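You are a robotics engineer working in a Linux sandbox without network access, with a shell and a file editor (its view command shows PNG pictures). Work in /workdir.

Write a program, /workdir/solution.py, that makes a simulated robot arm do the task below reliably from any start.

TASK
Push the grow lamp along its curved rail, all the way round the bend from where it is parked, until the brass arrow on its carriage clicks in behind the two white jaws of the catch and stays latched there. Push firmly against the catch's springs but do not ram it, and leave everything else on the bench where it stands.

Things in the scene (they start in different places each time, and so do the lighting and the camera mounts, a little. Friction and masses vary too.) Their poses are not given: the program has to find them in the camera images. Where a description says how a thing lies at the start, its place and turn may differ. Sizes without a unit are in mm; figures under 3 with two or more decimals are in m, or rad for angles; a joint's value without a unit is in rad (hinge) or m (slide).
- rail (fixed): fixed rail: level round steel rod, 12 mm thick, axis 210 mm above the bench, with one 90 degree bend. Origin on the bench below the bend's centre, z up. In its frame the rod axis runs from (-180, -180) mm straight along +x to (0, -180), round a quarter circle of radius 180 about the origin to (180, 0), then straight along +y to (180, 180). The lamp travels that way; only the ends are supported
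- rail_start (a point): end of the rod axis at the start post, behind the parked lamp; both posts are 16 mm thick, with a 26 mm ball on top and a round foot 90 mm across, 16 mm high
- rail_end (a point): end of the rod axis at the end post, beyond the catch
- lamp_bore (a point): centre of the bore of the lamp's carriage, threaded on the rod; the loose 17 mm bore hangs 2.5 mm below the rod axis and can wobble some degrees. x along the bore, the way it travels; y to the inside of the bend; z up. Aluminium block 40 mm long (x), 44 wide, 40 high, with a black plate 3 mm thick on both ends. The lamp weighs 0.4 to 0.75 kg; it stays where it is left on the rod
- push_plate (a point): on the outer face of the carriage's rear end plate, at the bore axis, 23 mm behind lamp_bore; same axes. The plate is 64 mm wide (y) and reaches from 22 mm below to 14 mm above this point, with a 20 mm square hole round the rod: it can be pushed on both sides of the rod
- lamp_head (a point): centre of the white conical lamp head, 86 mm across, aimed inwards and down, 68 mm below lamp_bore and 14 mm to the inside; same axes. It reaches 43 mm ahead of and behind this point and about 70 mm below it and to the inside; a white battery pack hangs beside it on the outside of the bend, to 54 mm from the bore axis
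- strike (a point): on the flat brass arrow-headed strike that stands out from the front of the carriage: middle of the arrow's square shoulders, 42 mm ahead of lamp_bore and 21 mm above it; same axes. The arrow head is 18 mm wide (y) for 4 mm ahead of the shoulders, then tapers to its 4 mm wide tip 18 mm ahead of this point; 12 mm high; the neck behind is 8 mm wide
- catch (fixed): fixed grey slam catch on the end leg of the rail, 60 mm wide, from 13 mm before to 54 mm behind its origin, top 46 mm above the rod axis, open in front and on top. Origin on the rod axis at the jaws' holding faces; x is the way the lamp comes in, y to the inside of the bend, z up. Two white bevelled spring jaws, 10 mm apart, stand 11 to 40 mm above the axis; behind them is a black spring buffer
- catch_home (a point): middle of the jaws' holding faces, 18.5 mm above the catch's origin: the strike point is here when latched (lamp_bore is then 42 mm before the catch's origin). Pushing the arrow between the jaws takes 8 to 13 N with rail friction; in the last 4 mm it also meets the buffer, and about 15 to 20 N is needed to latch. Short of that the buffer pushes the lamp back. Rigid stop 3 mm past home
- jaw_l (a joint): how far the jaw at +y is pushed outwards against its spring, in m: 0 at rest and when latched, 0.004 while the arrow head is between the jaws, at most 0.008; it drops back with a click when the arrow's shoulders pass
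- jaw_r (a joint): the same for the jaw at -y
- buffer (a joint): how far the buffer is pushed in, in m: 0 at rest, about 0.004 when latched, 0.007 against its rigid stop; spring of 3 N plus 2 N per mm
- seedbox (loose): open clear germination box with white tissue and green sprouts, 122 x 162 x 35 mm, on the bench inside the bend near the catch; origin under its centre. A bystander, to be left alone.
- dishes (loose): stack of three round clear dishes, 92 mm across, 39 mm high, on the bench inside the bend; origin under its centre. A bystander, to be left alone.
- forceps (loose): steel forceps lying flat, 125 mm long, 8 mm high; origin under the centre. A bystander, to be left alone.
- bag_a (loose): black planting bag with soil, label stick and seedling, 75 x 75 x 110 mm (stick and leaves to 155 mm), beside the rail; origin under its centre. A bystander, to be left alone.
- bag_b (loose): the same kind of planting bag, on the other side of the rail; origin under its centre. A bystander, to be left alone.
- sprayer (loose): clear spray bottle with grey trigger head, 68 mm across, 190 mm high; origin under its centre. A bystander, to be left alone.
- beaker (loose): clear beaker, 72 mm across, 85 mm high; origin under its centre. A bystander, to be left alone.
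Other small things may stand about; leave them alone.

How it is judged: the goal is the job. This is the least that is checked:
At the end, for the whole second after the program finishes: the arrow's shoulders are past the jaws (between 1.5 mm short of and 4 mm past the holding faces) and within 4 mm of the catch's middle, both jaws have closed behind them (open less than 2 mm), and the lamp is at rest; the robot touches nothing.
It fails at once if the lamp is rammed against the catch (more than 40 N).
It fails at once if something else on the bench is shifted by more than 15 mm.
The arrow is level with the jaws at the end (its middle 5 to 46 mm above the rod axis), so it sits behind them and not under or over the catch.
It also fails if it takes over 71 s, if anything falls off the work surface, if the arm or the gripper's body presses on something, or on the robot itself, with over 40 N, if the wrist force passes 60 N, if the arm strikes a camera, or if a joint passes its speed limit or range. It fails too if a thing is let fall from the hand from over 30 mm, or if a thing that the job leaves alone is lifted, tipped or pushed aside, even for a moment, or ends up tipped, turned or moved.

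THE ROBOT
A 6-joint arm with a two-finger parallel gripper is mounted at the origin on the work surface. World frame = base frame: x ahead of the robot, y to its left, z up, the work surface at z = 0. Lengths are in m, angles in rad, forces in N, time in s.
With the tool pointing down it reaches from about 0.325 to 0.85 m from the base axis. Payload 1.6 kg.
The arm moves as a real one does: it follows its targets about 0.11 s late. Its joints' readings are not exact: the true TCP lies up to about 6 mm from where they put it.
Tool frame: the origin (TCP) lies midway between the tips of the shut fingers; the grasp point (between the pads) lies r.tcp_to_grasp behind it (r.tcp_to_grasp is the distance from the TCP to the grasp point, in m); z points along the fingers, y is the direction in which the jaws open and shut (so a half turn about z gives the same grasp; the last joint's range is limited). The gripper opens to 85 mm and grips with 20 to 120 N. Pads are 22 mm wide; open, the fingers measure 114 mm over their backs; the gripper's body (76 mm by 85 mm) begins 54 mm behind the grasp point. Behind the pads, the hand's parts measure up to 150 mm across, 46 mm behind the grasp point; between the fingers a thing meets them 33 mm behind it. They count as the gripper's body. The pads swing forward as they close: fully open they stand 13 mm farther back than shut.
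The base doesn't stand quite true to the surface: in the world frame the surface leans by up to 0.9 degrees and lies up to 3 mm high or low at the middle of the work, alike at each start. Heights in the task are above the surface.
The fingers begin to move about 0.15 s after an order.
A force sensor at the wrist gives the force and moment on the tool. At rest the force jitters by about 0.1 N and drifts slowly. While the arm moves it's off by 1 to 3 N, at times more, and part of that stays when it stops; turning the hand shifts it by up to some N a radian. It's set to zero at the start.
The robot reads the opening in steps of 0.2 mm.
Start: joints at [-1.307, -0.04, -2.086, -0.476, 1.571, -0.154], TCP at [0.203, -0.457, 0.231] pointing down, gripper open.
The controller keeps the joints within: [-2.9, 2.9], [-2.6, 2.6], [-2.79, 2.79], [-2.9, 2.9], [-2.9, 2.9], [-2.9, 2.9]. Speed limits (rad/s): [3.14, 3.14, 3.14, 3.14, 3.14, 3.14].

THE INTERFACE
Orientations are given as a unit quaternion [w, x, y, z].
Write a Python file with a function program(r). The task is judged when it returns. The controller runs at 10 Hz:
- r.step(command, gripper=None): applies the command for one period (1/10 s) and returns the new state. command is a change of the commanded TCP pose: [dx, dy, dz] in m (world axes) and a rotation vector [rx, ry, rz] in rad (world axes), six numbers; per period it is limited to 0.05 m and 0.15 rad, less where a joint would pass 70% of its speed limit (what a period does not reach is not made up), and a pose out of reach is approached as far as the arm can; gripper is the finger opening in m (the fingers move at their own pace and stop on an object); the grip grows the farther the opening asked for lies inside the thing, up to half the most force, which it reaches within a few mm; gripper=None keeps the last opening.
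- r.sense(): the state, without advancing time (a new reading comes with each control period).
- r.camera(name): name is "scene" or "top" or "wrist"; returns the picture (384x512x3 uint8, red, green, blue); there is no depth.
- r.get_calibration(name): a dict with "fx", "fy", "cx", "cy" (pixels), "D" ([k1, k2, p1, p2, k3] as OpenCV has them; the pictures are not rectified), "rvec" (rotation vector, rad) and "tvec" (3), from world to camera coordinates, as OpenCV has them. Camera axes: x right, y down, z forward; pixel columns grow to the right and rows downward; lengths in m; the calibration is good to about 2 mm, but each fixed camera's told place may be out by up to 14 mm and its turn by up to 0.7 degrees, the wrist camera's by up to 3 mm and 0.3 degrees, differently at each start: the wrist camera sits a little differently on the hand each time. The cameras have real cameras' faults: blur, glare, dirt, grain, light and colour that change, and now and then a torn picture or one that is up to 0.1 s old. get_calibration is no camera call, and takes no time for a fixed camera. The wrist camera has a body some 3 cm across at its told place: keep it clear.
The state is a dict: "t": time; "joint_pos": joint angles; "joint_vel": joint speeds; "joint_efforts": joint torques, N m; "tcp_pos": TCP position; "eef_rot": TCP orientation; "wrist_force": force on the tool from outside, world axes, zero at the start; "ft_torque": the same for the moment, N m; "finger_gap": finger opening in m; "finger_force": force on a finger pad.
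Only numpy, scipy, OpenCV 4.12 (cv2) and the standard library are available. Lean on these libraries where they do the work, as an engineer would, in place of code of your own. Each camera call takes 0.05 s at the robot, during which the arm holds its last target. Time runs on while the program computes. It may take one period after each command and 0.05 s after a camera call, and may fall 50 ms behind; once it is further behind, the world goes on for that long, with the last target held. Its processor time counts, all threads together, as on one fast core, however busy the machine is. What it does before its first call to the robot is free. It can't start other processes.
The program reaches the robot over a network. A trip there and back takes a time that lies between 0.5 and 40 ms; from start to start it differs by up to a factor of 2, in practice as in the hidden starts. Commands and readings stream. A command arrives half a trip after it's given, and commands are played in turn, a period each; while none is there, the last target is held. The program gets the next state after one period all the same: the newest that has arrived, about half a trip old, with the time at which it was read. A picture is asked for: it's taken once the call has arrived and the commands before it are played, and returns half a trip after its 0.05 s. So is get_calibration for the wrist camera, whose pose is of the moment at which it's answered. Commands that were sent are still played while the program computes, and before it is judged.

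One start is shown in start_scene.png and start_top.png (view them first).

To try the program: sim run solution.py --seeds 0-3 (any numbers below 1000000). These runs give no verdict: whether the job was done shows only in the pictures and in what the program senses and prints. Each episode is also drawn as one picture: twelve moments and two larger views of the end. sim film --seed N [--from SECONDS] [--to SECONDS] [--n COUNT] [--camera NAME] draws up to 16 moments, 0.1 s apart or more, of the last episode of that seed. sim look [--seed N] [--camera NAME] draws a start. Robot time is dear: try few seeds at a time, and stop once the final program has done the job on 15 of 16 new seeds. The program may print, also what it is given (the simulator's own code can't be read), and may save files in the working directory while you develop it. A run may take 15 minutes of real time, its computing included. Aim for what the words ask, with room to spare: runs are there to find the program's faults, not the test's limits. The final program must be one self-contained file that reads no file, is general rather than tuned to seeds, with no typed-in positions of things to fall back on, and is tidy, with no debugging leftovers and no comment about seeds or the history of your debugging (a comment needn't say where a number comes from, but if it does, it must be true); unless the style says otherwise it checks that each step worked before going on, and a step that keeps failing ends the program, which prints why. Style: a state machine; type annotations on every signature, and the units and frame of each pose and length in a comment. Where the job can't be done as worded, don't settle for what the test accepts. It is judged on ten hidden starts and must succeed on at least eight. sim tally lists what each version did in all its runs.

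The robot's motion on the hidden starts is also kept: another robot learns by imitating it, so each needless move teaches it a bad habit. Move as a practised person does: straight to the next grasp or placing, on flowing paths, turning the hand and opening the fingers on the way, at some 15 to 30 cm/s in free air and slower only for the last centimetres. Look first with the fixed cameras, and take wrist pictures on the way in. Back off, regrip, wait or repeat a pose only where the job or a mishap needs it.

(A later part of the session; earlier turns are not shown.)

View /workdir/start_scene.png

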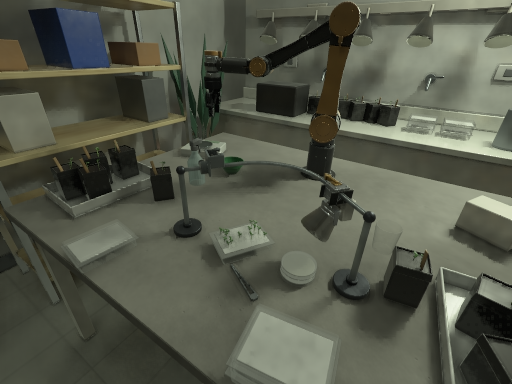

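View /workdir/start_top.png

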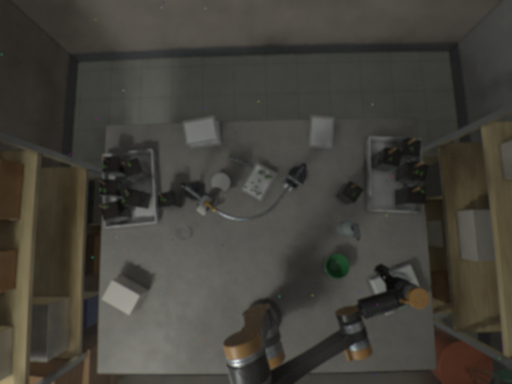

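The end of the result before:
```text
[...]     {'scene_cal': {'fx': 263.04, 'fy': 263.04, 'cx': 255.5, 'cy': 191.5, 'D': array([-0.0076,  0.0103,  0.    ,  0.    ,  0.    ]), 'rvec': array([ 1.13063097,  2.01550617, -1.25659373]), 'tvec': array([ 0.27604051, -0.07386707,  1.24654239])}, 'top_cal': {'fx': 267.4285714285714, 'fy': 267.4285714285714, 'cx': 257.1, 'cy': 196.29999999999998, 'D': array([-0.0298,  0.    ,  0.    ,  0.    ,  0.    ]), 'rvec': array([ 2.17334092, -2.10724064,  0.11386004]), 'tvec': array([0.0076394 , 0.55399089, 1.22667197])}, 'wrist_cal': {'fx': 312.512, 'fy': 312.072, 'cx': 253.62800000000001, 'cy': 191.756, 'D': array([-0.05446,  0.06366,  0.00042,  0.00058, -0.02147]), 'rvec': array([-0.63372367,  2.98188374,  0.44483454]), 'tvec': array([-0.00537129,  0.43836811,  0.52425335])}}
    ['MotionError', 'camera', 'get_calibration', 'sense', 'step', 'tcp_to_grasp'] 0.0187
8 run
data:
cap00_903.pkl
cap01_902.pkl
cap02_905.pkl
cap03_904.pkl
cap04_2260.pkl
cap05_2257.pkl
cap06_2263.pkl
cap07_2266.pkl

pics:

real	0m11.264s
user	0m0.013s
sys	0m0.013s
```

```bash
cd /workdir; cat > dev/m.py <<'E'
import pickle,glob,cv2,numpy as np
D=[pickle.load(open(f,'rb')) for f in sorted(glob.glob('data/cap*.pkl'))]
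def mont(ims,c): return np.vstack([np.hstack(ims[i:i+c]) for i in range(0,len(ims),c)])
cv2.imwrite('pics/a.png',mont([cv2.resize(d['scene'][0][100:340,130:450,::-1],None,fx=2,fy=2,interpolation=cv2.INTER_CUBIC) for d in D[:6]],3))
cv2.imwrite('pics/b.png',mont([cv2.resize(d['top'][0][120:270,150:350,::-1],None,fx=2.5,fy=2.5,interpolation=cv2.INTER_CUBIC) for d in D],4))
cv2.imwrite('pics/c.png',mont([d['wrist'][0][...,::-1] for d in D[:4]],2))
from scipy.spatial.transform import Rotation as R
d=D[0];s=d['s'];q=s['eef_rot'];Rt=R.from_quat(np.r_[q[1:],q[0]]).as_matrix()
for n in ['scene','top','wrist']:
  c=d[n+'_cal'];Rc=R.from_rotvec(c['rvec']).as_matrix();p=-Rc.T@c['tvec'];print(n,p)
print(Rt,Rt.T@(p-s['tcp_pos']),Rt.T@Rc.T)
E
python3 dev/m.py
```

View /workdir/pics/a.png

View /workdir/pics/b.png

View /workdir/pics/c.png

```text
scene [1.14831187 0.38177984 0.51387948]
top [ 4.21448314e-01 -1.02349930e-03  1.31715729e+00]
wrist [ 0.22760163 -0.52507523  0.37354828]
[[ 4.06818531e-01 -9.13508983e-01  1.44985690e-04]
 [-9.13506245e-01 -4.06816913e-01  2.51792565e-03]
 [-2.24116507e-03 -1.15678415e-03 -9.99996820e-01]] [ 0.07244521  0.00579092 -0.14292942] [[-2.26723926e-04 -9.57143138e-01 -2.89615197e-01]
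 [ 9.99999765e-01 -4.04320221e-04  5.53384123e-04]
 [-6.46765096e-04 -2.89615004e-01  9.57143005e-01]]
```

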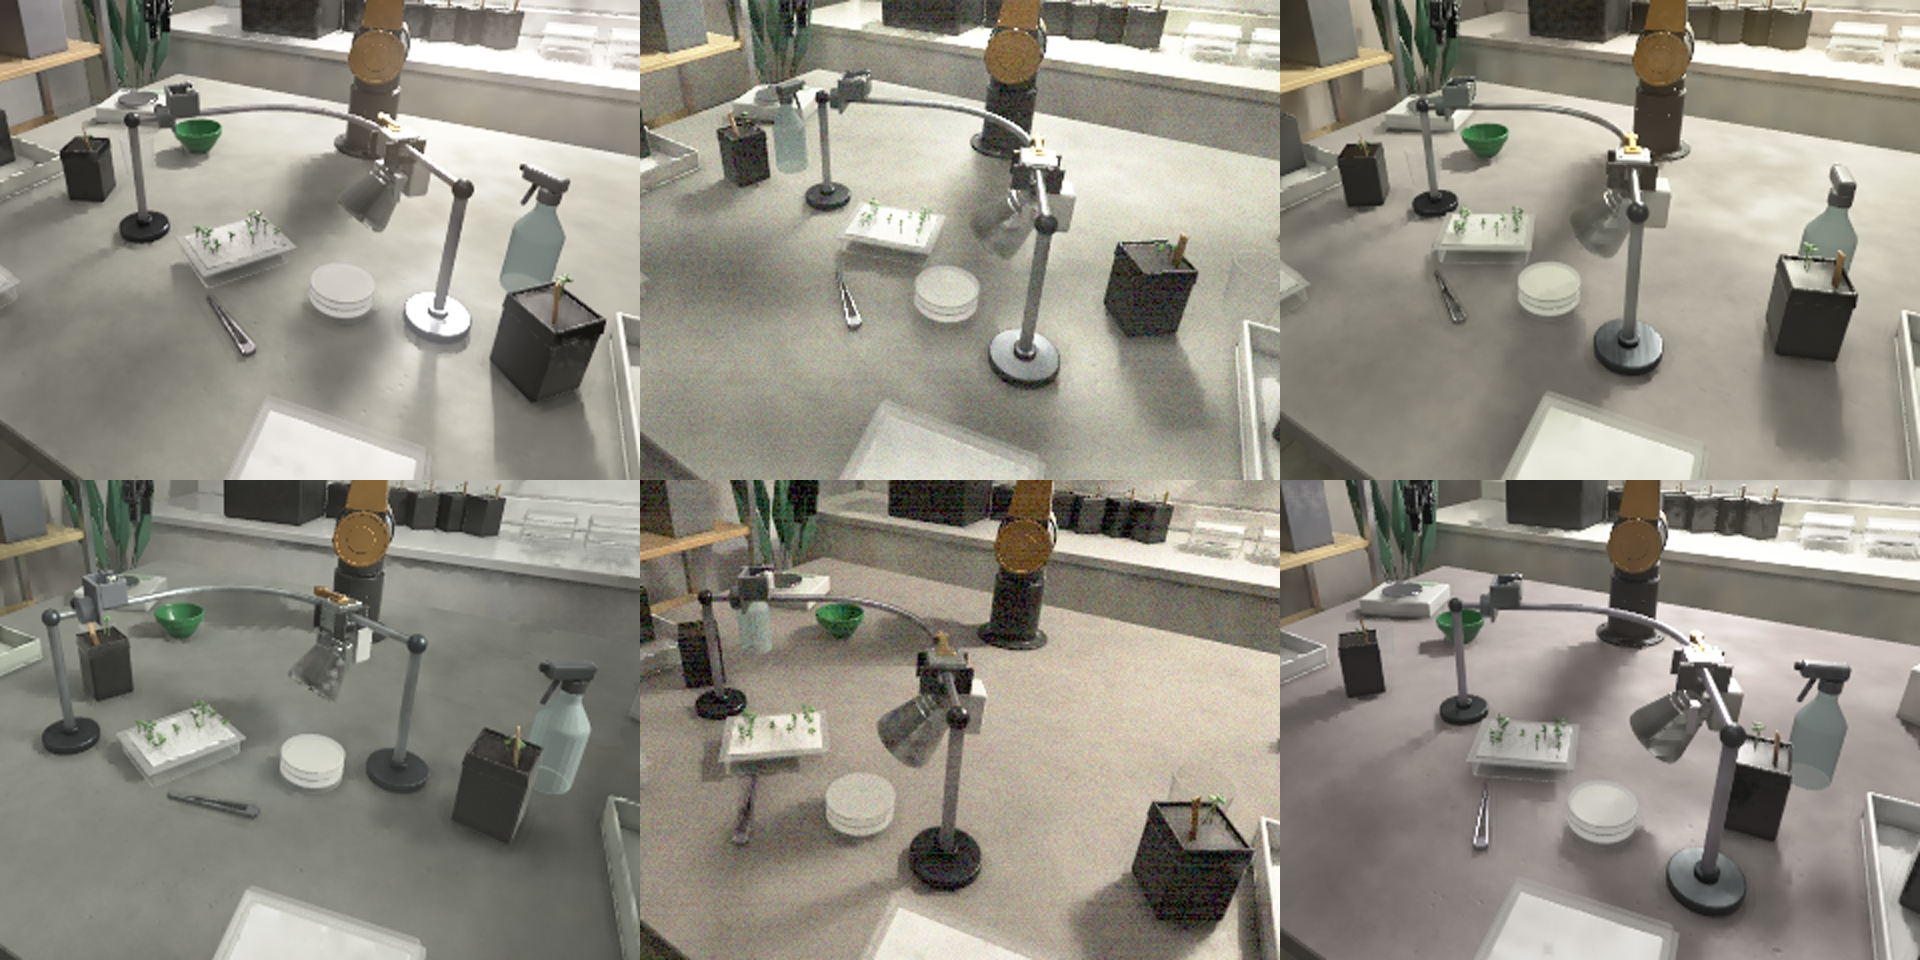

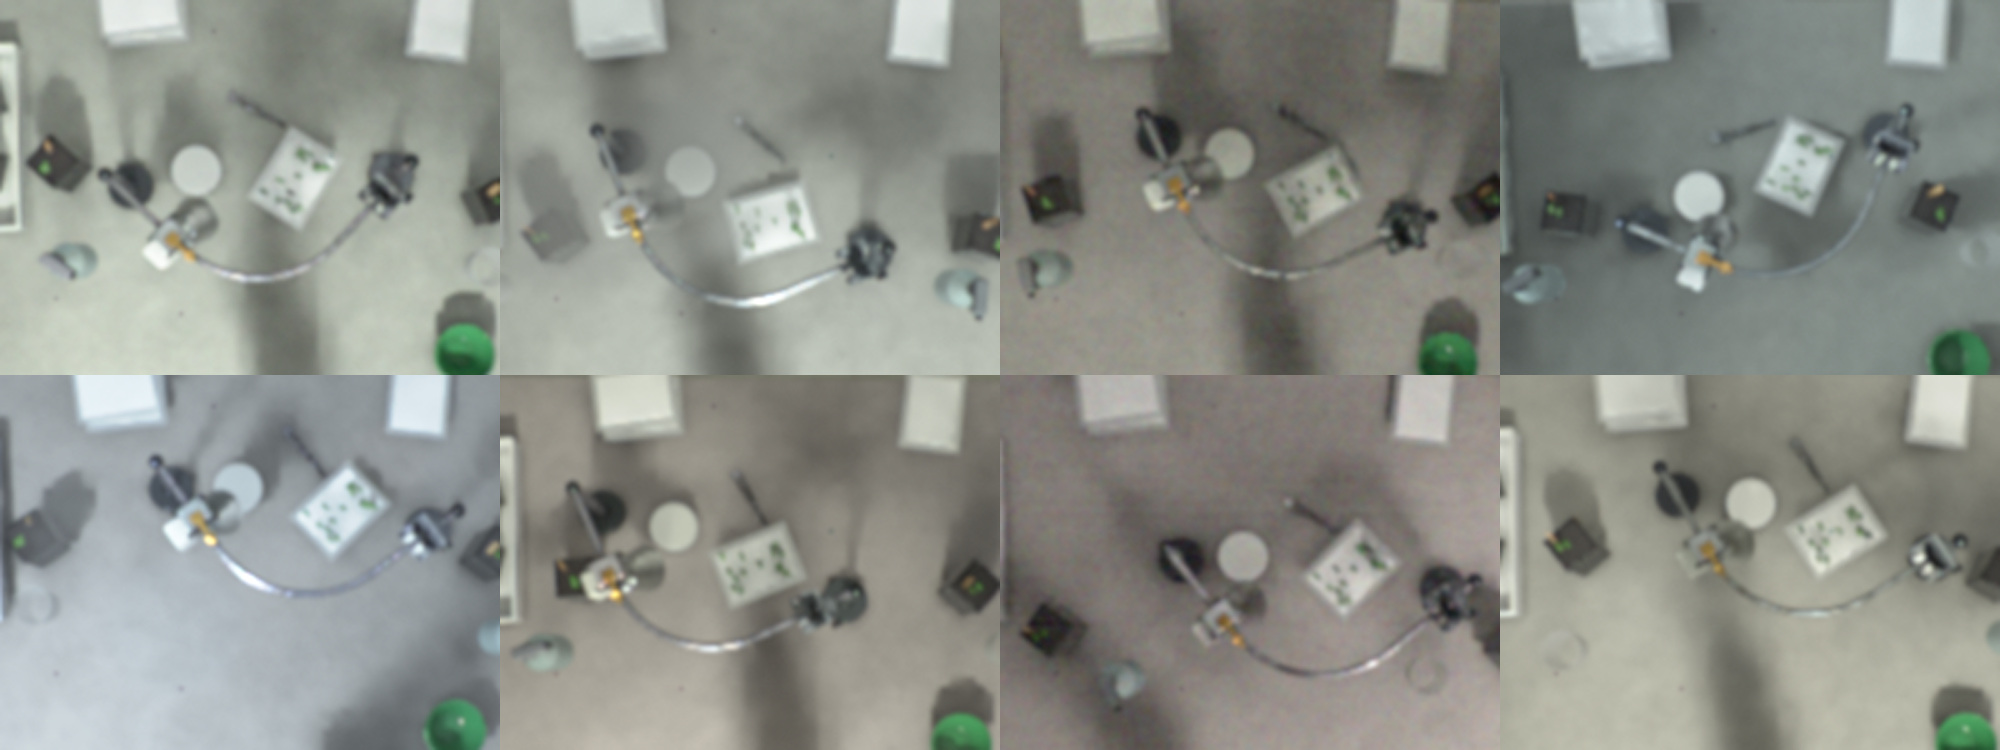

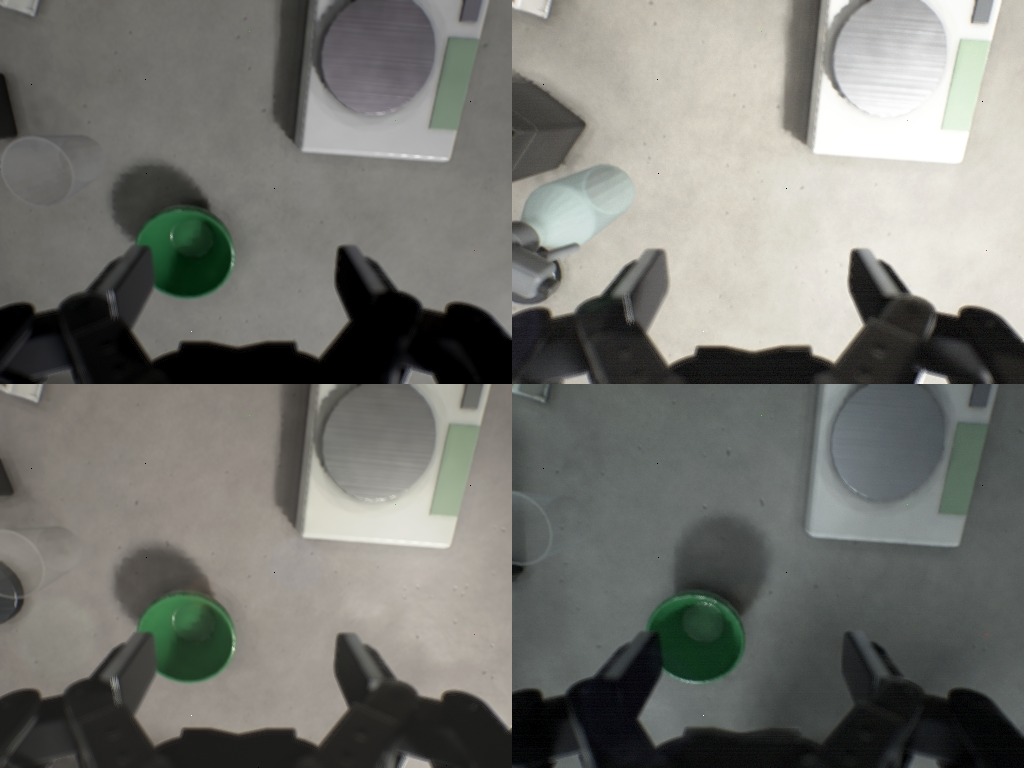

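```bash
cd /workdir; cat > dev/vis.py <<'E'
from __future__ import annotations
import cv2, numpy as np
from dataclasses import dataclass
from scipy.spatial.transform import Rotation
cv2.setNumThreads(1)
Array=np.ndarray
BEND=0.18; LEG=0.18; ARC=BEND*np.pi/2; LENGTH=2*LEG+ARC; ROD_Z=0.21; ROD_R=0.006
UP=np.array([0,0,1.])
def rail_curve(s):
    s=np.atleast_1d(np.asarray(s,float))
    a=np.clip((s-LEG)/BEND,0,np.pi/2)
    t=np.stack([np.cos(a),np.sin(a),0*a],-1)
    p=np.stack([BEND*np.sin(a),-BEND*np.cos(a),0*a+ROD_Z],-1)+t*(s-LEG-a*BEND)[:,None]
    return p,t
def rotz(a): 
    c,s=np.cos(a),np.sin(a); return np.array([[c,-s,0],[s,c,0],[0,0,1.]])
class View:
    def __init__(s,img,cal):
        s.img=img; s.cal=cal; s.R=cv2.Rodrigues(np.asarray(cal['rvec'],float))[0]; s.t=np.asarray(cal['tvec'],float); s.C=-s.R.T@s.t
    def project(s,P):
        q=P@s.R.T+s.t; z=np.maximum(q[...,2],1e-3); x=np.clip(q[...,0]/z,-1.3,1.3);y=np.clip(q[...,1]/z,-1.3,1.3);r=np.minimum(x*x+y*y,1.3)
        k1,k2,p1,p2,k3=s.cal['D'];g=1+r*(k1+r*(k2+r*k3))
        return np.stack([s.cal['fx']*(x*g+2*p1*x*y+p2*(r+2*x*x))+s.cal['cx'],s.cal['fy']*(y*g+2*p2*x*y+p1*(r+2*y*y))+s.cal['cy']],-1)
def sample(img,uv):
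    uv=uv.astype(np.float32); return cv2.remap(img,uv[...,0],uv[...,1],cv2.INTER_LINEAR,borderMode=cv2.BORDER_REPLICATE)
def coarse(v):
    cell=0.004
    xs=np.arange(0.15,1.0,cell); ys=np.arange(-0.6,0.6,cell)
    G=np.stack(np.meshgrid(xs,ys,[ROD_Z],indexing='ij'),-1)[:,:,0]
    g=np.log(sample(v.img.astype(np.float32).mean(2),v.project(G))+10)
    g=cv2.GaussianBlur(g,(0,0),1.0)
    hxx=cv2.Sobel(g,-1,0,2)/4;hyy=cv2.Sobel(g,-1,2,0)/4;hxy=cv2.Sobel(g,-1,1,1)/4
    gx=cv2.Sobel(g,-1,0,1)/8;gy=cv2.Sobel(g,-1,1,0)/8
    N=16;maps=[]
    for a in np.arange(N)*np.pi/N:
        c,s=float(np.cos(a)),float(np.sin(a))
        m=np.maximum(abs(s*s*hxx-2*s*c*hxy+c*c*hyy)-abs(c*c*hxx+2*s*c*hxy+s*s*hyy)-0.3*abs(c*gy-s*gx),0)
        maps.append(cv2.GaussianBlur(m/(m+0.01),(0,0),0.8))
    pad=70
    maps=[np.pad(m,pad) for m in maps]
    p,t=rail_curve(np.linspace(0.02,LENGTH-0.02,48))
    res=[]
    for yaw in np.radians(np.arange(-180,180,4)):
        q=np.rint(p@rotz(yaw).T/cell).astype(int)+pad
        b=np.rint((np.arctan2(t[:,1],t[:,0])+yaw)/np.pi*N).astype(int)%N
        acc=np.zeros(g.shape,np.float32)
        for (i,j,_),k in zip(q,b): acc+=maps[k][i:i+len(xs),j:j+len(ys)]
        i,j=np.unravel_index(acc.argmax(),acc.shape)
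        res.append((acc[i,j]/len(p),xs[i],ys[j],yaw))
    return np.array(sorted(res,reverse=True))
E
cat > dev/t1.py <<'E'
import pickle,glob,time
from vis import *
D=[pickle.load(open(f,'rb')) for f in sorted(glob.glob('data/cap*.pkl'))]
for d in D:
    v=View(d['top'][0],d['top_cal']);t=time.time();r=coarse(v);t=time.time()-t
    far=r[np.hypot(r[:,1]-r[0,1],r[:,2]-r[0,2])>0.04]
    print(round(t,2),r[0,:3].round(3),np.degrees(r[:5,3]).round(),r[:5,0].round(2),far[0].round(2))
E
python3 dev/t1.py
```

```text
0.07 [0.421 0.554 0.036] [-132. -128. -176. -136. -124.] [0.42 0.39 0.38 0.38 0.37] [ 0.38  0.55  0.27 -3.07]
0.06 [0.417 0.542 0.04 ] [-156. -164. -152. -160. -148.] [0.42 0.38 0.38 0.38 0.36] [ 0.33  0.56 -0.25 -1.61]
0.06 [ 0.427  0.586 -0.024] [-156. -160.  -92. -152.   96.] [0.43 0.38 0.38 0.37 0.36] [ 0.38  0.63 -0.28 -1.61]
0.06 [ 0.374  0.766 -0.252] [   0.   -4.   96. -112.    4.] [0.37 0.35 0.35 0.35 0.34] [0.35 0.7  0.3  1.68]
0.06 [0.391 0.714 0.28 ] [  96.   92. -148.  104.  100.] [0.39 0.38 0.37 0.36 0.35] [ 0.37  0.66 -0.06 -2.58]
0.06 [0.416 0.578 0.108] [-152. -148. -156. -160. -128.] [0.42 0.4  0.4  0.38 0.37] [ 0.36  0.58  0.28 -3.07]
0.06 [ 0.472  0.718 -0.264] [  -4. -140. -144.    4.    0.] [0.47 0.45 0.45 0.45 0.44] [ 0.45  0.54 -0.09 -2.44]
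0.06 [ 0.37   0.642 -0.036] [-148. -140. -156. -152.  -92.] [0.37 0.35 0.35 0.34 0.34] [ 0.34  0.61 -0.26 -1.61]
```

```bash
cd /workdir; python3 - <<'E'
s=open('dev/vis.py').read()
a=s.index("    g=cv2.GaussianBlur(g,(0,0),1.0)");b=s.index("    pad=70")
s=s[:a]+'''    N=16;maps=[]
    for a in np.arange(N)*np.pi/N:
        c,s=np.cos(a),np.sin(a)
        i,j=np.mgrid[-7:8,-7:8]
        al,ac=c*i+s*j,c*j-s*i
        def strip(o):
            k=np.exp(-al**2/(2*2.0**2)-(ac-o)**2/(2*0.6**2)); return cv2.filter2D(g,-1,(k/k.sum()).astype(np.float32))
        l,m,r=strip(-3),strip(0),strip(3)
        m=np.maximum(abs(m-(l+r)/2)-abs(l-r),0)
        maps.append(cv2.GaussianBlur(cv2.dilate(m/(m+0.03),np.ones((2,2))),(0,0),0.6))
    global MAPS; MAPS=np.max(maps,0)
'''+s[b:]
s=s.replace("np.linspace(0.02,LENGTH-0.02,48)","np.r_[np.linspace(0.02,0.09,6),np.linspace(0.19,0.55,36)]").replace("np.ones((2,2))","np.ones((1,1))").replace("(0,0),0.6))","(0,0),0.8))")
open('dev/vis.py','w').write(s)
E
cat >> dev/t1.py <<'E'
    import vis; d['m']=vis.MAPS
cv2.imwrite('pics/a.png',np.vstack([np.hstack([d['m'][::-1,::-1] for d in D[i:i+4]]) for i in (0,4)])*255)
E
python3 dev/t1.py
```

View /workdir/pics/a.png

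```text
0.17 [0.449 0.554 0.036] [-128. -132. -136. -124. -140.] [0.45 0.44 0.39 0.39 0.38] [0.28 0.58 0.07 2.58]
0.17 [0.416 0.542 0.032] [-152. -156. -160. -164. -148.] [0.42 0.4  0.39 0.39 0.36] [ 0.26  0.31 -0.45  0.84]
0.17 [ 0.438  0.586 -0.024] [-156. -152. -148. -160. -164.] [0.44 0.41 0.38 0.35 0.33] [ 0.28  0.69 -0.25 -1.68]
0.17 [ 0.265  0.682 -0.252] [ -92. -180. -112.  100.   92.] [0.26 0.25 0.25 0.25 0.24] [ 0.25  0.33 -0.49 -3.14]
0.17 [ 0.464  0.658 -0.06 ] [-148. -144. -140. -136. -156.] [0.46 0.44 0.4  0.38 0.37] [0.24 0.28 0.52 0.  ]
0.17 [0.487 0.578 0.112] [-152. -156. -160. -148. -176.] [0.49 0.41 0.41 0.39 0.38] [0.26 0.56 0.5  0.07]
0.17 [ 0.501  0.542 -0.092] [-140. -136. -148. -144. -152.] [0.5  0.45 0.44 0.43 0.42] [ 0.28  0.68 -0.26 -1.61]
0.17 [ 0.454  0.638 -0.04 ] [-148. -140. -144. -152. -156.] [0.45 0.42 0.41 0.4  0.39] [ 0.25  0.29 -0.51  0.91]
[ WARN:0@1.509] global loadsave.cpp:1063 imwrite_ Unsupported depth image for selected encoder is fallbacked to CV_8U.
```

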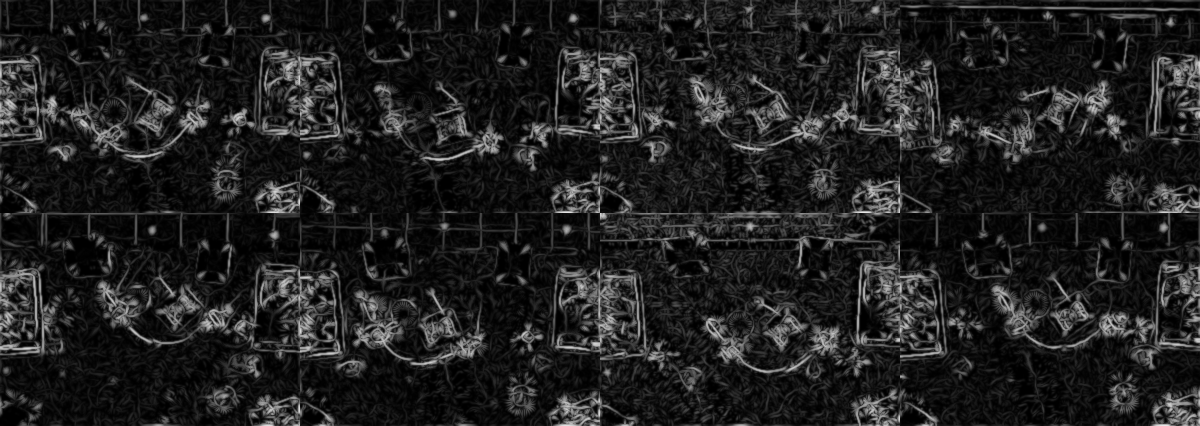

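```bash
cd /workdir; python3 - <<'E'
s=open('dev/vis.py').read()
s=s[:s.index("def coarse")]
s+='''
CELL=0.004
GX=np.arange(0.15,1.0,CELL); GY=np.arange(-0.55,0.55,CELL)
def plan_view(v,z):
    G=np.stack(np.meshgrid(GX,GY,[z],indexing='ij'),-1)[:,:,0]
    return np.log(sample(v.img.astype(np.float32),v.project(G))+10)
def blur(a,s): return cv2.GaussianBlur(a,(0,0),s)
def brass_map(g):
    g=g-np.median(g[::4,::4],axis=(0,1))
    r,gr,b=cv2.split(g)
    return np.minimum(r-b,3*(r-gr)+0.1)
def coarse(v):
    g=plan_view(v,ROD_Z)
    lum=g.mean(2); blue=g[...,2]-(g[...,0]+g[...,1])/2
    N=12;maps=[]
    i,j=np.mgrid[-7:8,-7:8]
    for a in np.arange(N)*np.pi/N:
        c,s=np.cos(a),np.sin(a)
        al,ac=c*i+s*j,c*j-s*i
        l,m,r=[(k/k.sum()).astype(np.float32) for k in (np.exp(-al**2/8-(ac-o)**2/0.72) for o in (-3,0,3))]
        f=lambda im,k: cv2.filter2D(im,-1,k)
        m=np.maximum(abs(f(lum,m-(l+r)/2))+np.maximum(f(blue,m-(l+r)/2),0)-abs(f(lum,l-r)),0)
        maps.append(blur(m/(m+0.03),0.8))
    brass=np.clip(cv2.dilate(blur(brass_map(g),1),np.ones((3,3)))/0.4,0,1)
    ball=np.clip((blur(lum,6)-blur(lum,1.5))/0.3,0,1)
    fl=plan_view(v,0.016).mean(2)
    foot=np.clip((blur(fl,14)-blur(fl,5))/0.3,0,1)
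    pad=70
    maps=[np.pad(m,pad) for m in maps]; brass,ball,foot=[np.pad(m,pad) for m in (brass,ball,foot)]
    p,t=rail_curve(np.linspace(0.2,0.53,28)); pb,_=rail_curve(np.arange(0.10,0.22,0.015)); pe,_=rail_curve([0,LENGTH])
    res=[]
    for yaw in np.radians(np.arange(-180,180,4)):
        def at(m,q):
            i,j,_=np.rint(rotz(yaw)@q/CELL).astype(int)+pad
            return m[i:i+len(GX),j:j+len(GY)]
        b=np.rint((np.arctan2(t[:,1],t[:,0])+yaw)/np.pi*N).astype(int)%N
        acc=np.zeros(lum.shape,np.float32)
        for q,k in zip(p,b): acc+=at(maps[k],q)
        acc/=len(p)
        acc+=0.15*np.max([at(brass,q) for q in pb],0)+0.06*(at(ball,pe[0])+at(ball,pe[1])+at(foot,pe[0])+at(foot,pe[1]))
        i,j=np.unravel_index(acc.argmax(),acc.shape)
        res.append((acc[i,j],GX[i],GY[j],yaw))
    return np.array(sorted(res,reverse=True))

def to_world(pose,P): return P@rotz(pose[3]).T+pose[:3]
def unit(a): return a/np.linalg.norm(a,axis=-1,keepdims=True)
def gauges(pose,v,rod_s):
    """pairs of opposite outline points, rail frame"""
    C=rotz(pose[3]).T@(v.C-pose[:3])
    p,t=rail_curve(rod_s); w=unit(np.cross(t,p-C))*ROD_R
    A=[p-w];B=[p+w];W=[np.ones(len(p))]
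    for e in rail_curve([0,LENGTH])[0]:
        ray=unit(e-C); u=unit(np.cross(ray,UP)); n=np.cross(ray,u)
        a=np.arange(6)*np.pi/6; d=np.outer(np.cos(a),u)+np.outer(np.sin(a),n)
        A.append(e-0.013*d);B.append(e+0.013*d)
        if abs(ray[2])<0.8:
            q=e-np.outer(np.linspace(0.03,0.16,8),UP); A.append(q-0.008*u);B.append(q+0.008*u)
        far=np.cross(UP,u); a=np.radians([0,20,40,60,80,100,120,140,160]); d=np.outer(np.cos(a),u)+np.outer(np.sin(a),far)
        f=e*[1,1,0]; A.append(f-0.045*d+0.004*UP);B.append(f+0.045*d+0.016*UP)
    return np.vstack(A),np.vstack(B)
def measure(v,a,b,reach):
    """shift of each gauge in px"""
    w=np.linalg.norm(b-a,axis=1); n=(b-a)/w[:,None]; t=n[:,::-1]*[1,-1]
    mid=(a+b)/2; half=np.maximum(w/2,1.6)
    o=np.arange(-reach-1,reach+1.01,0.5)
    E=[]
    for sg in (-1,1):
        uv=mid[:,None]+(o[None]+sg*half[:,None])[...,None]*n[:,None]
        prof=sum(sample(v.log,uv+k*t[:,None]) for k in (-1.5,0,1.5))/3
        e=np.linalg.norm(prof[:,4:]-prof[:,:-4],axis=2)
        E.append(e/(e+0.25))
    o=o[2:-2]
    sc=np.sqrt(E[0]*E[1])
    k=(sc*(1-0.35*(o/reach)**2)).argmax(1)
    r=np.arange(len(k))
    ww=np.maximum(sc-0.7*sc[r,k][:,None],0)*(abs(o-o[k][:,None])<=1.5)+1e-12
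    sh=(ww*o).sum(1)/ww.sum(1)
    h,wd=v.img.shape[:2]
    ok=np.all((np.minimum(a,b)>3)&(np.maximum(a,b)<[wd-4,h-4]),1)
    return mid+sh[:,None]*n,n,sc[r,k]*ok
def fit(pose,views,reaches=(10,7,5,3,3)):
    rod_s=np.r_[np.linspace(0.025,0.075,4),np.linspace(0.21,0.54,24)]
    x=np.r_[pose,np.zeros(6*len(views))]
    sig=np.r_[1,1,0.003,1,np.tile([0.007]*3+[0.006]*3,len(views))]
    x0=x.copy();x0[2]=0
    def proj(x,k,P):
        v=views[k];e=x[4+6*k:10+6*k]
        return v.project((to_world(x,P)-v.C-e[:3])@cv2.Rodrigues(e[3:])[0]+v.C)
    for reach in reaches:
        obs=[]
        for k,v in enumerate(views):
            A,B=gauges(x,v,rod_s)
            obs.append((A,B,*measure(v,proj(x,k,A),proj(x,k,B),max(3,reach*v.gain))))
        def res(x): return np.concatenate([(((proj(x,k,A)+proj(x,k,B))/2-m)*n).sum(1) for k,(A,B,m,n,q) in enumerate(obs)])
        q=np.concatenate([o[4] for o in obs])
        r0=res(x);J=np.stack([(res(x+1e-5*e)-r0)/1e-5 for e in np.eye(len(x))],1)
        d=np.zeros(len(x))
        for c in np.geomspace(reach,max(reach/4,0.8),6):
            r=r0+J@d; w=q/(1+(r/c)**2)**2
            d=np.linalg.solve(J.T@(w[:,None]*J)+np.diag(sig**-2.),-J.T@(w*r0)-(x-x0)/sig**2)
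        x=x+d
    r=res(x); good=q*np.exp(-(r/1.0)**2/2)
    quality=[g.mean() for g in np.split(good,np.cumsum([len(o[0]) for o in obs])[:-1])]
    return x,quality,[(proj(x,k,o[0]),proj(x,k,o[1])) for k,o in enumerate(obs)]
'''
s=s.replace("s.C=-s.R.T@s.t","s.C=-s.R.T@s.t; s.gain=1; s.log=cv2.GaussianBlur(np.log(img.astype(np.float32)+15),(0,0),0.6)")
open('dev/vis.py','w').write(s)
E
cat > dev/t1.py <<'E'
import pickle,glob,time
from vis import *
np.set_printoptions(suppress=True,linewidth=200)
D=[pickle.load(open(f,'rb')) for f in sorted(glob.glob('data/cap*.pkl'))]
S=[];T=[]
for d in D:
    v=View(d['top'][0],d['top_cal']);v.gain=0.4;t=time.time();r=coarse(v);t=time.time()-t
    far=r[np.hypot(r[:,1]-r[0,1],r[:,2]-r[0,2])>0.04]
    print(round(t,2),r[0,:3].round(3),np.degrees(r[:5,3]).round(),r[:5,0].round(2),far[0].round(2))
    sc=View(d['scene'][0],d['scene_cal'])
    for k in (2,1,0):
      t=time.time();x,q,g=fit(np.r_[r[k,1:3],0,r[k,3]],[v,sc]);print('   ',round(time.time()-t,2),(x[:3]*1000).round(1),np.degrees(x[3]).round(1),np.round(q,2),(x[4:]*1000).round())
    for vv,(a,b),L,z,box in ((v,g[0],T,3,(120,270,160,360)),(sc,g[1],S,2,(100,340,120,420))):
        im=cv2.resize(vv.img[...,::-1],None,fx=z,fy=z,interpolation=cv2.INTER_CUBIC)
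        for p in np.vstack([a,b]): cv2.circle(im,tuple(np.rint((p+.5)*z-.5).astype(int).tolist()),1,(0,0,255),-1)
        L.append(im[box[0]*z:box[1]*z,box[2]*z:box[3]*z])
def mont(ims,c): return np.vstack([np.hstack(ims[i:i+c]) for i in range(0,len(ims),c)])
cv2.imwrite('pics/a.png',mont(S,4));cv2.imwrite('pics/b.png',mont(T,4))
E
python3 dev/t1.py
```

View /workdir/pics/a.png

```text
0.17 [0.932 0.554 0.038] [-132. -128. -136. -140. -124.] [0.93 0.85 0.81 0.77 0.75] [0.43 0.37 0.31 0.07]
    0.03 [556.   42.1   0.4] -131.0 [0.45 0.69] [ 1.  3. -4.  2.  1.  2. -1. -3.  2. -5.  1.  0.]
    0.02 [555.9  41.9   0.5] -130.9 [0.46 0.69] [ 1.  4. -4.  2.  1.  1. -1. -4.  2. -5.  1.  0.]
    0.02 [555.9  42.    0.5] -130.9 [0.46 0.69] [ 1.  4. -5.  2.  1.  1. -1. -4.  2. -5.  1.  0.]
0.17 [0.888 0.542 0.038] [-156. -160. -152. -164. -168.] [0.89 0.87 0.79 0.79 0.71] [ 0.42  0.64 -0.27 -1.26]
    0.02 [532.8  38.9   2.1] -157.4 [0.47 0.61] [-4. -1. -3. -2.  4.  3.  4.  1. -8. -6. -3. -2.]
    0.02 [532.9  38.9   2.1] -157.4 [0.47 0.61] [-4. -1. -3. -2.  4.  3.  4.  1. -8. -7. -3. -2.]
    0.02 [532.8  38.9   2.1] -157.4 [0.47 0.61] [-4. -1. -3. -2.  4.  3.  4.  1. -8. -6. -3. -2.]
0.16 [ 0.825  0.586 -0.026] [-156. -152. -148. -160. -164.] [0.83 0.82 0.75 0.7  0.69] [ 0.47  0.46 -0.52  2.44]
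    0.02 [573.9 -27.1  -0.6] -153.4 [0.44 0.66] [ -5.   1.  -2.   0.   5.   0.   5.  -1.   5. -10.   1.   2.]
    0.02 [573.8 -27.1  -0.6] -153.4 [0.44 0.66] [ -5.   1.  -2.   0.   5.   0.   5.  -1.   5. -10.   1.   2.]
    0.02 [573.9 -27.1  -0.6] -153.4 [0.44 0.66] [ -5.   1.  -2.   0.   5.   0.   5.  -1.   5. -10.   1.   2.]
0.16 [0.496 0.574 0.022] [-116. -108. -112. -104. -120.] [0.5  0.46 0.46 0.45 0.44] [0.43 0.29 0.27 0.84]
    0.02 [575.   11.1  -0.9] -114.0 [0.32 0.5 ] [ 4. -6.  0. -6. -4.  1. -4.  6.  4. -3.  2. -5.]
    0.02 [575.   11.1  -0.9] -114.0 [0.31 0.5 ] [ 4. -6.  0. -6. -4.  1. -4.  6.  4. -3.  2. -5.]
    0.02 [575.2  11.1  -0.8] -114.1 [0.33 0.49] [ 4. -6.  0. -6. -4.  1. -4.  6.  4. -4.  2. -5.]
0.16 [ 0.933  0.658 -0.062] [-144. -148. -140. -136. -152.] [0.93 0.88 0.84 0.81 0.79] [ 0.4   0.55  0.28 -0.07]
    0.02 [661.  -66.2   0.8] -144.6 [0.42 0.66] [ 2. -1.  1. -1. -1.  3. -2.  1. -5. -1. -0. -4.]
    0.02 [660.9 -66.2   0.8] -144.6 [0.42 0.66] [ 2. -1.  1. -1. -0.  3. -2.  1. -5. -1. -0. -4.]
    0.02 [661.  -66.2   0.8] -144.6 [0.42 0.66] [ 2. -1.  1. -1. -1.  3. -2.  1. -5. -1. -0. -4.]
0.16 [0.908 0.578 0.11 ] [-156. -152. -160. -148. -164.] [0.91 0.9  0.86 0.82 0.81] [ 0.38  0.59  0.41 -0.77]
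    0.02 [578.7 111.2   1.8] -154.0 [0.41 0.63] [  0.  -0.   0.  -2.   0.   2.  -0.   0. -10.  -2.  -3.  -3.]
    0.02 [578.8 111.3   1.8] -154.0 [0.41 0.62] [  0.  -0.   0.  -2.   0.   3.  -0.   0. -10.  -2.  -3.  -3.]
    0.02 [578.8 111.3   1.8] -154.0 [0.41 0.62] [  0.  -0.   0.  -2.   0.   3.  -0.   0. -10.  -2.  -3.  -3.]
0.16 [ 0.937  0.542 -0.094] [-144. -140. -136. -148. -152.] [0.94 0.93 0.88 0.88 0.84] [0.51 0.35 0.2  0.28]
    0.02 [546.9 -89.7   0.6] -139.9 [0.44 0.63] [ 2.  0. -3.  0. -1.  1. -2. -0. -0. -4.  2. -2.]
    0.02 [546.9 -89.7   0.6] -139.9 [0.44 0.63] [ 2.  0. -3.  0. -1.  1. -2. -0. -0. -4.  2. -2.]
    0.02 [546.9 -89.7   0.7] -139.9 [0.44 0.63] [ 2.  0. -3.  0. -1.  1. -2. -0. -0. -4.  2. -2.]
0.16 [ 0.91   0.638 -0.038] [-148. -144. -152. -140. -160.] [0.91 0.82 0.77 0.76 0.75] [0.45 0.54 0.3  0.14]
    0.03 [630.5 -37.    0.5] -147.7 [0.44 0.62] [-5.  2. -1.  1.  2.  1.  5. -2. -2. -4. -2.  2.]
    0.02 [630.6 -37.    0.5] -147.7 [0.44 0.62] [-5.  2. -0.  1.  2.  1.  5. -2. -2. -4. -2.  2.]
    0.02 [630.5 -37.    0.5] -147.7 [0.44 0.62] [-5.  2. -0.  1.  2.  1.  5. -2. -2. -4. -2.  2.]
```

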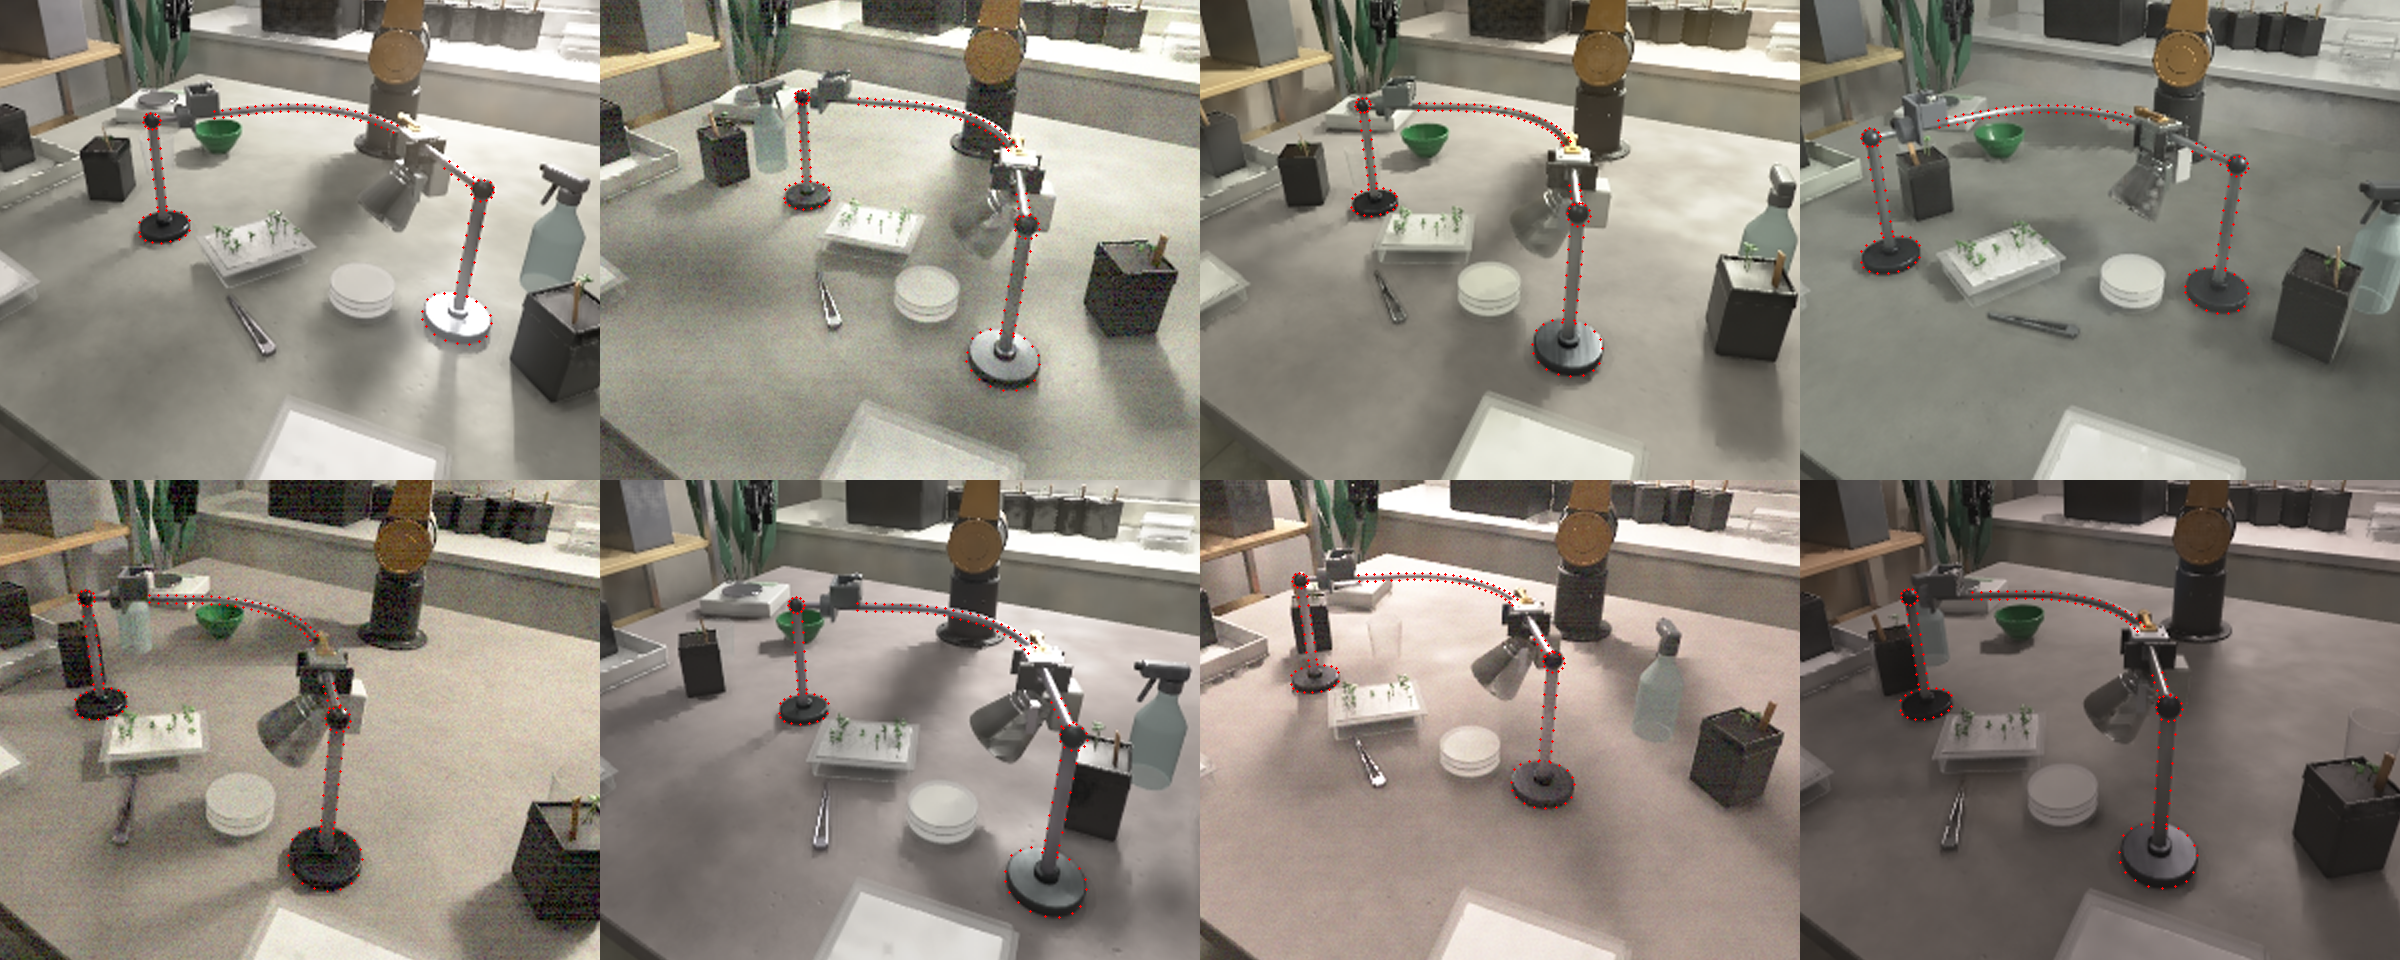

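```bash
cd /workdir; cat > dev/t2.py <<'E'
import pickle,glob,time
from vis import *
np.set_printoptions(suppress=True,linewidth=200)
D=[pickle.load(open(f,'rb')) for f in sorted(glob.glob('data/cap*.pkl'))]
rows=[]
for d in D:
    v=View(d['top'][0],d['top_cal']);v.gain=0.4;r=coarse(v);sc=View(d['scene'][0],d['scene_cal'])
    x,q,g=fit(np.r_[r[0,1:3],0,r[0,3]],[v,sc])
    def proj(k,P):
        vv=[v,sc][k];e=x[4+6*k:10+6*k]
        return vv.project((to_world(x,P)-vv.C-e[:3])@cv2.Rodrigues(e[3:])[0]+vv.C)
    s=np.arange(-0.02,LENGTH+0.02,0.0005);p,t=rail_curve(s);n=np.cross(UP,t);y=np.arange(0.045,-0.045,-0.0005)
    P=p[None]+y[:,None,None]*n[None]+0.025*UP
    a=sample(v.img,proj(0,P))
    m=s>0.45;P=p[None,m]+(y[:,None,None]+0.015)*UP
    b=sample(sc.img,proj(1,P))
    im=np.hstack([a,b])[...,::-1].copy()
    for k in np.arange(0,0.65,0.05):
        for u in [int((k+.02)/.0005)]+([int((k-.45)/.0005)+len(s)] if k>.46 else []):
            cv2.line(im,(u,0),(u,15),(0,0,255));cv2.putText(im,'%d'%round(k*1000),(u+2,12),0,.4,(0,0,255))
    rows.append(im)
cv2.imwrite('pics/a.png',np.vstack(rows))
E
python3 dev/t2.py
```

View /workdir/pics/a.png

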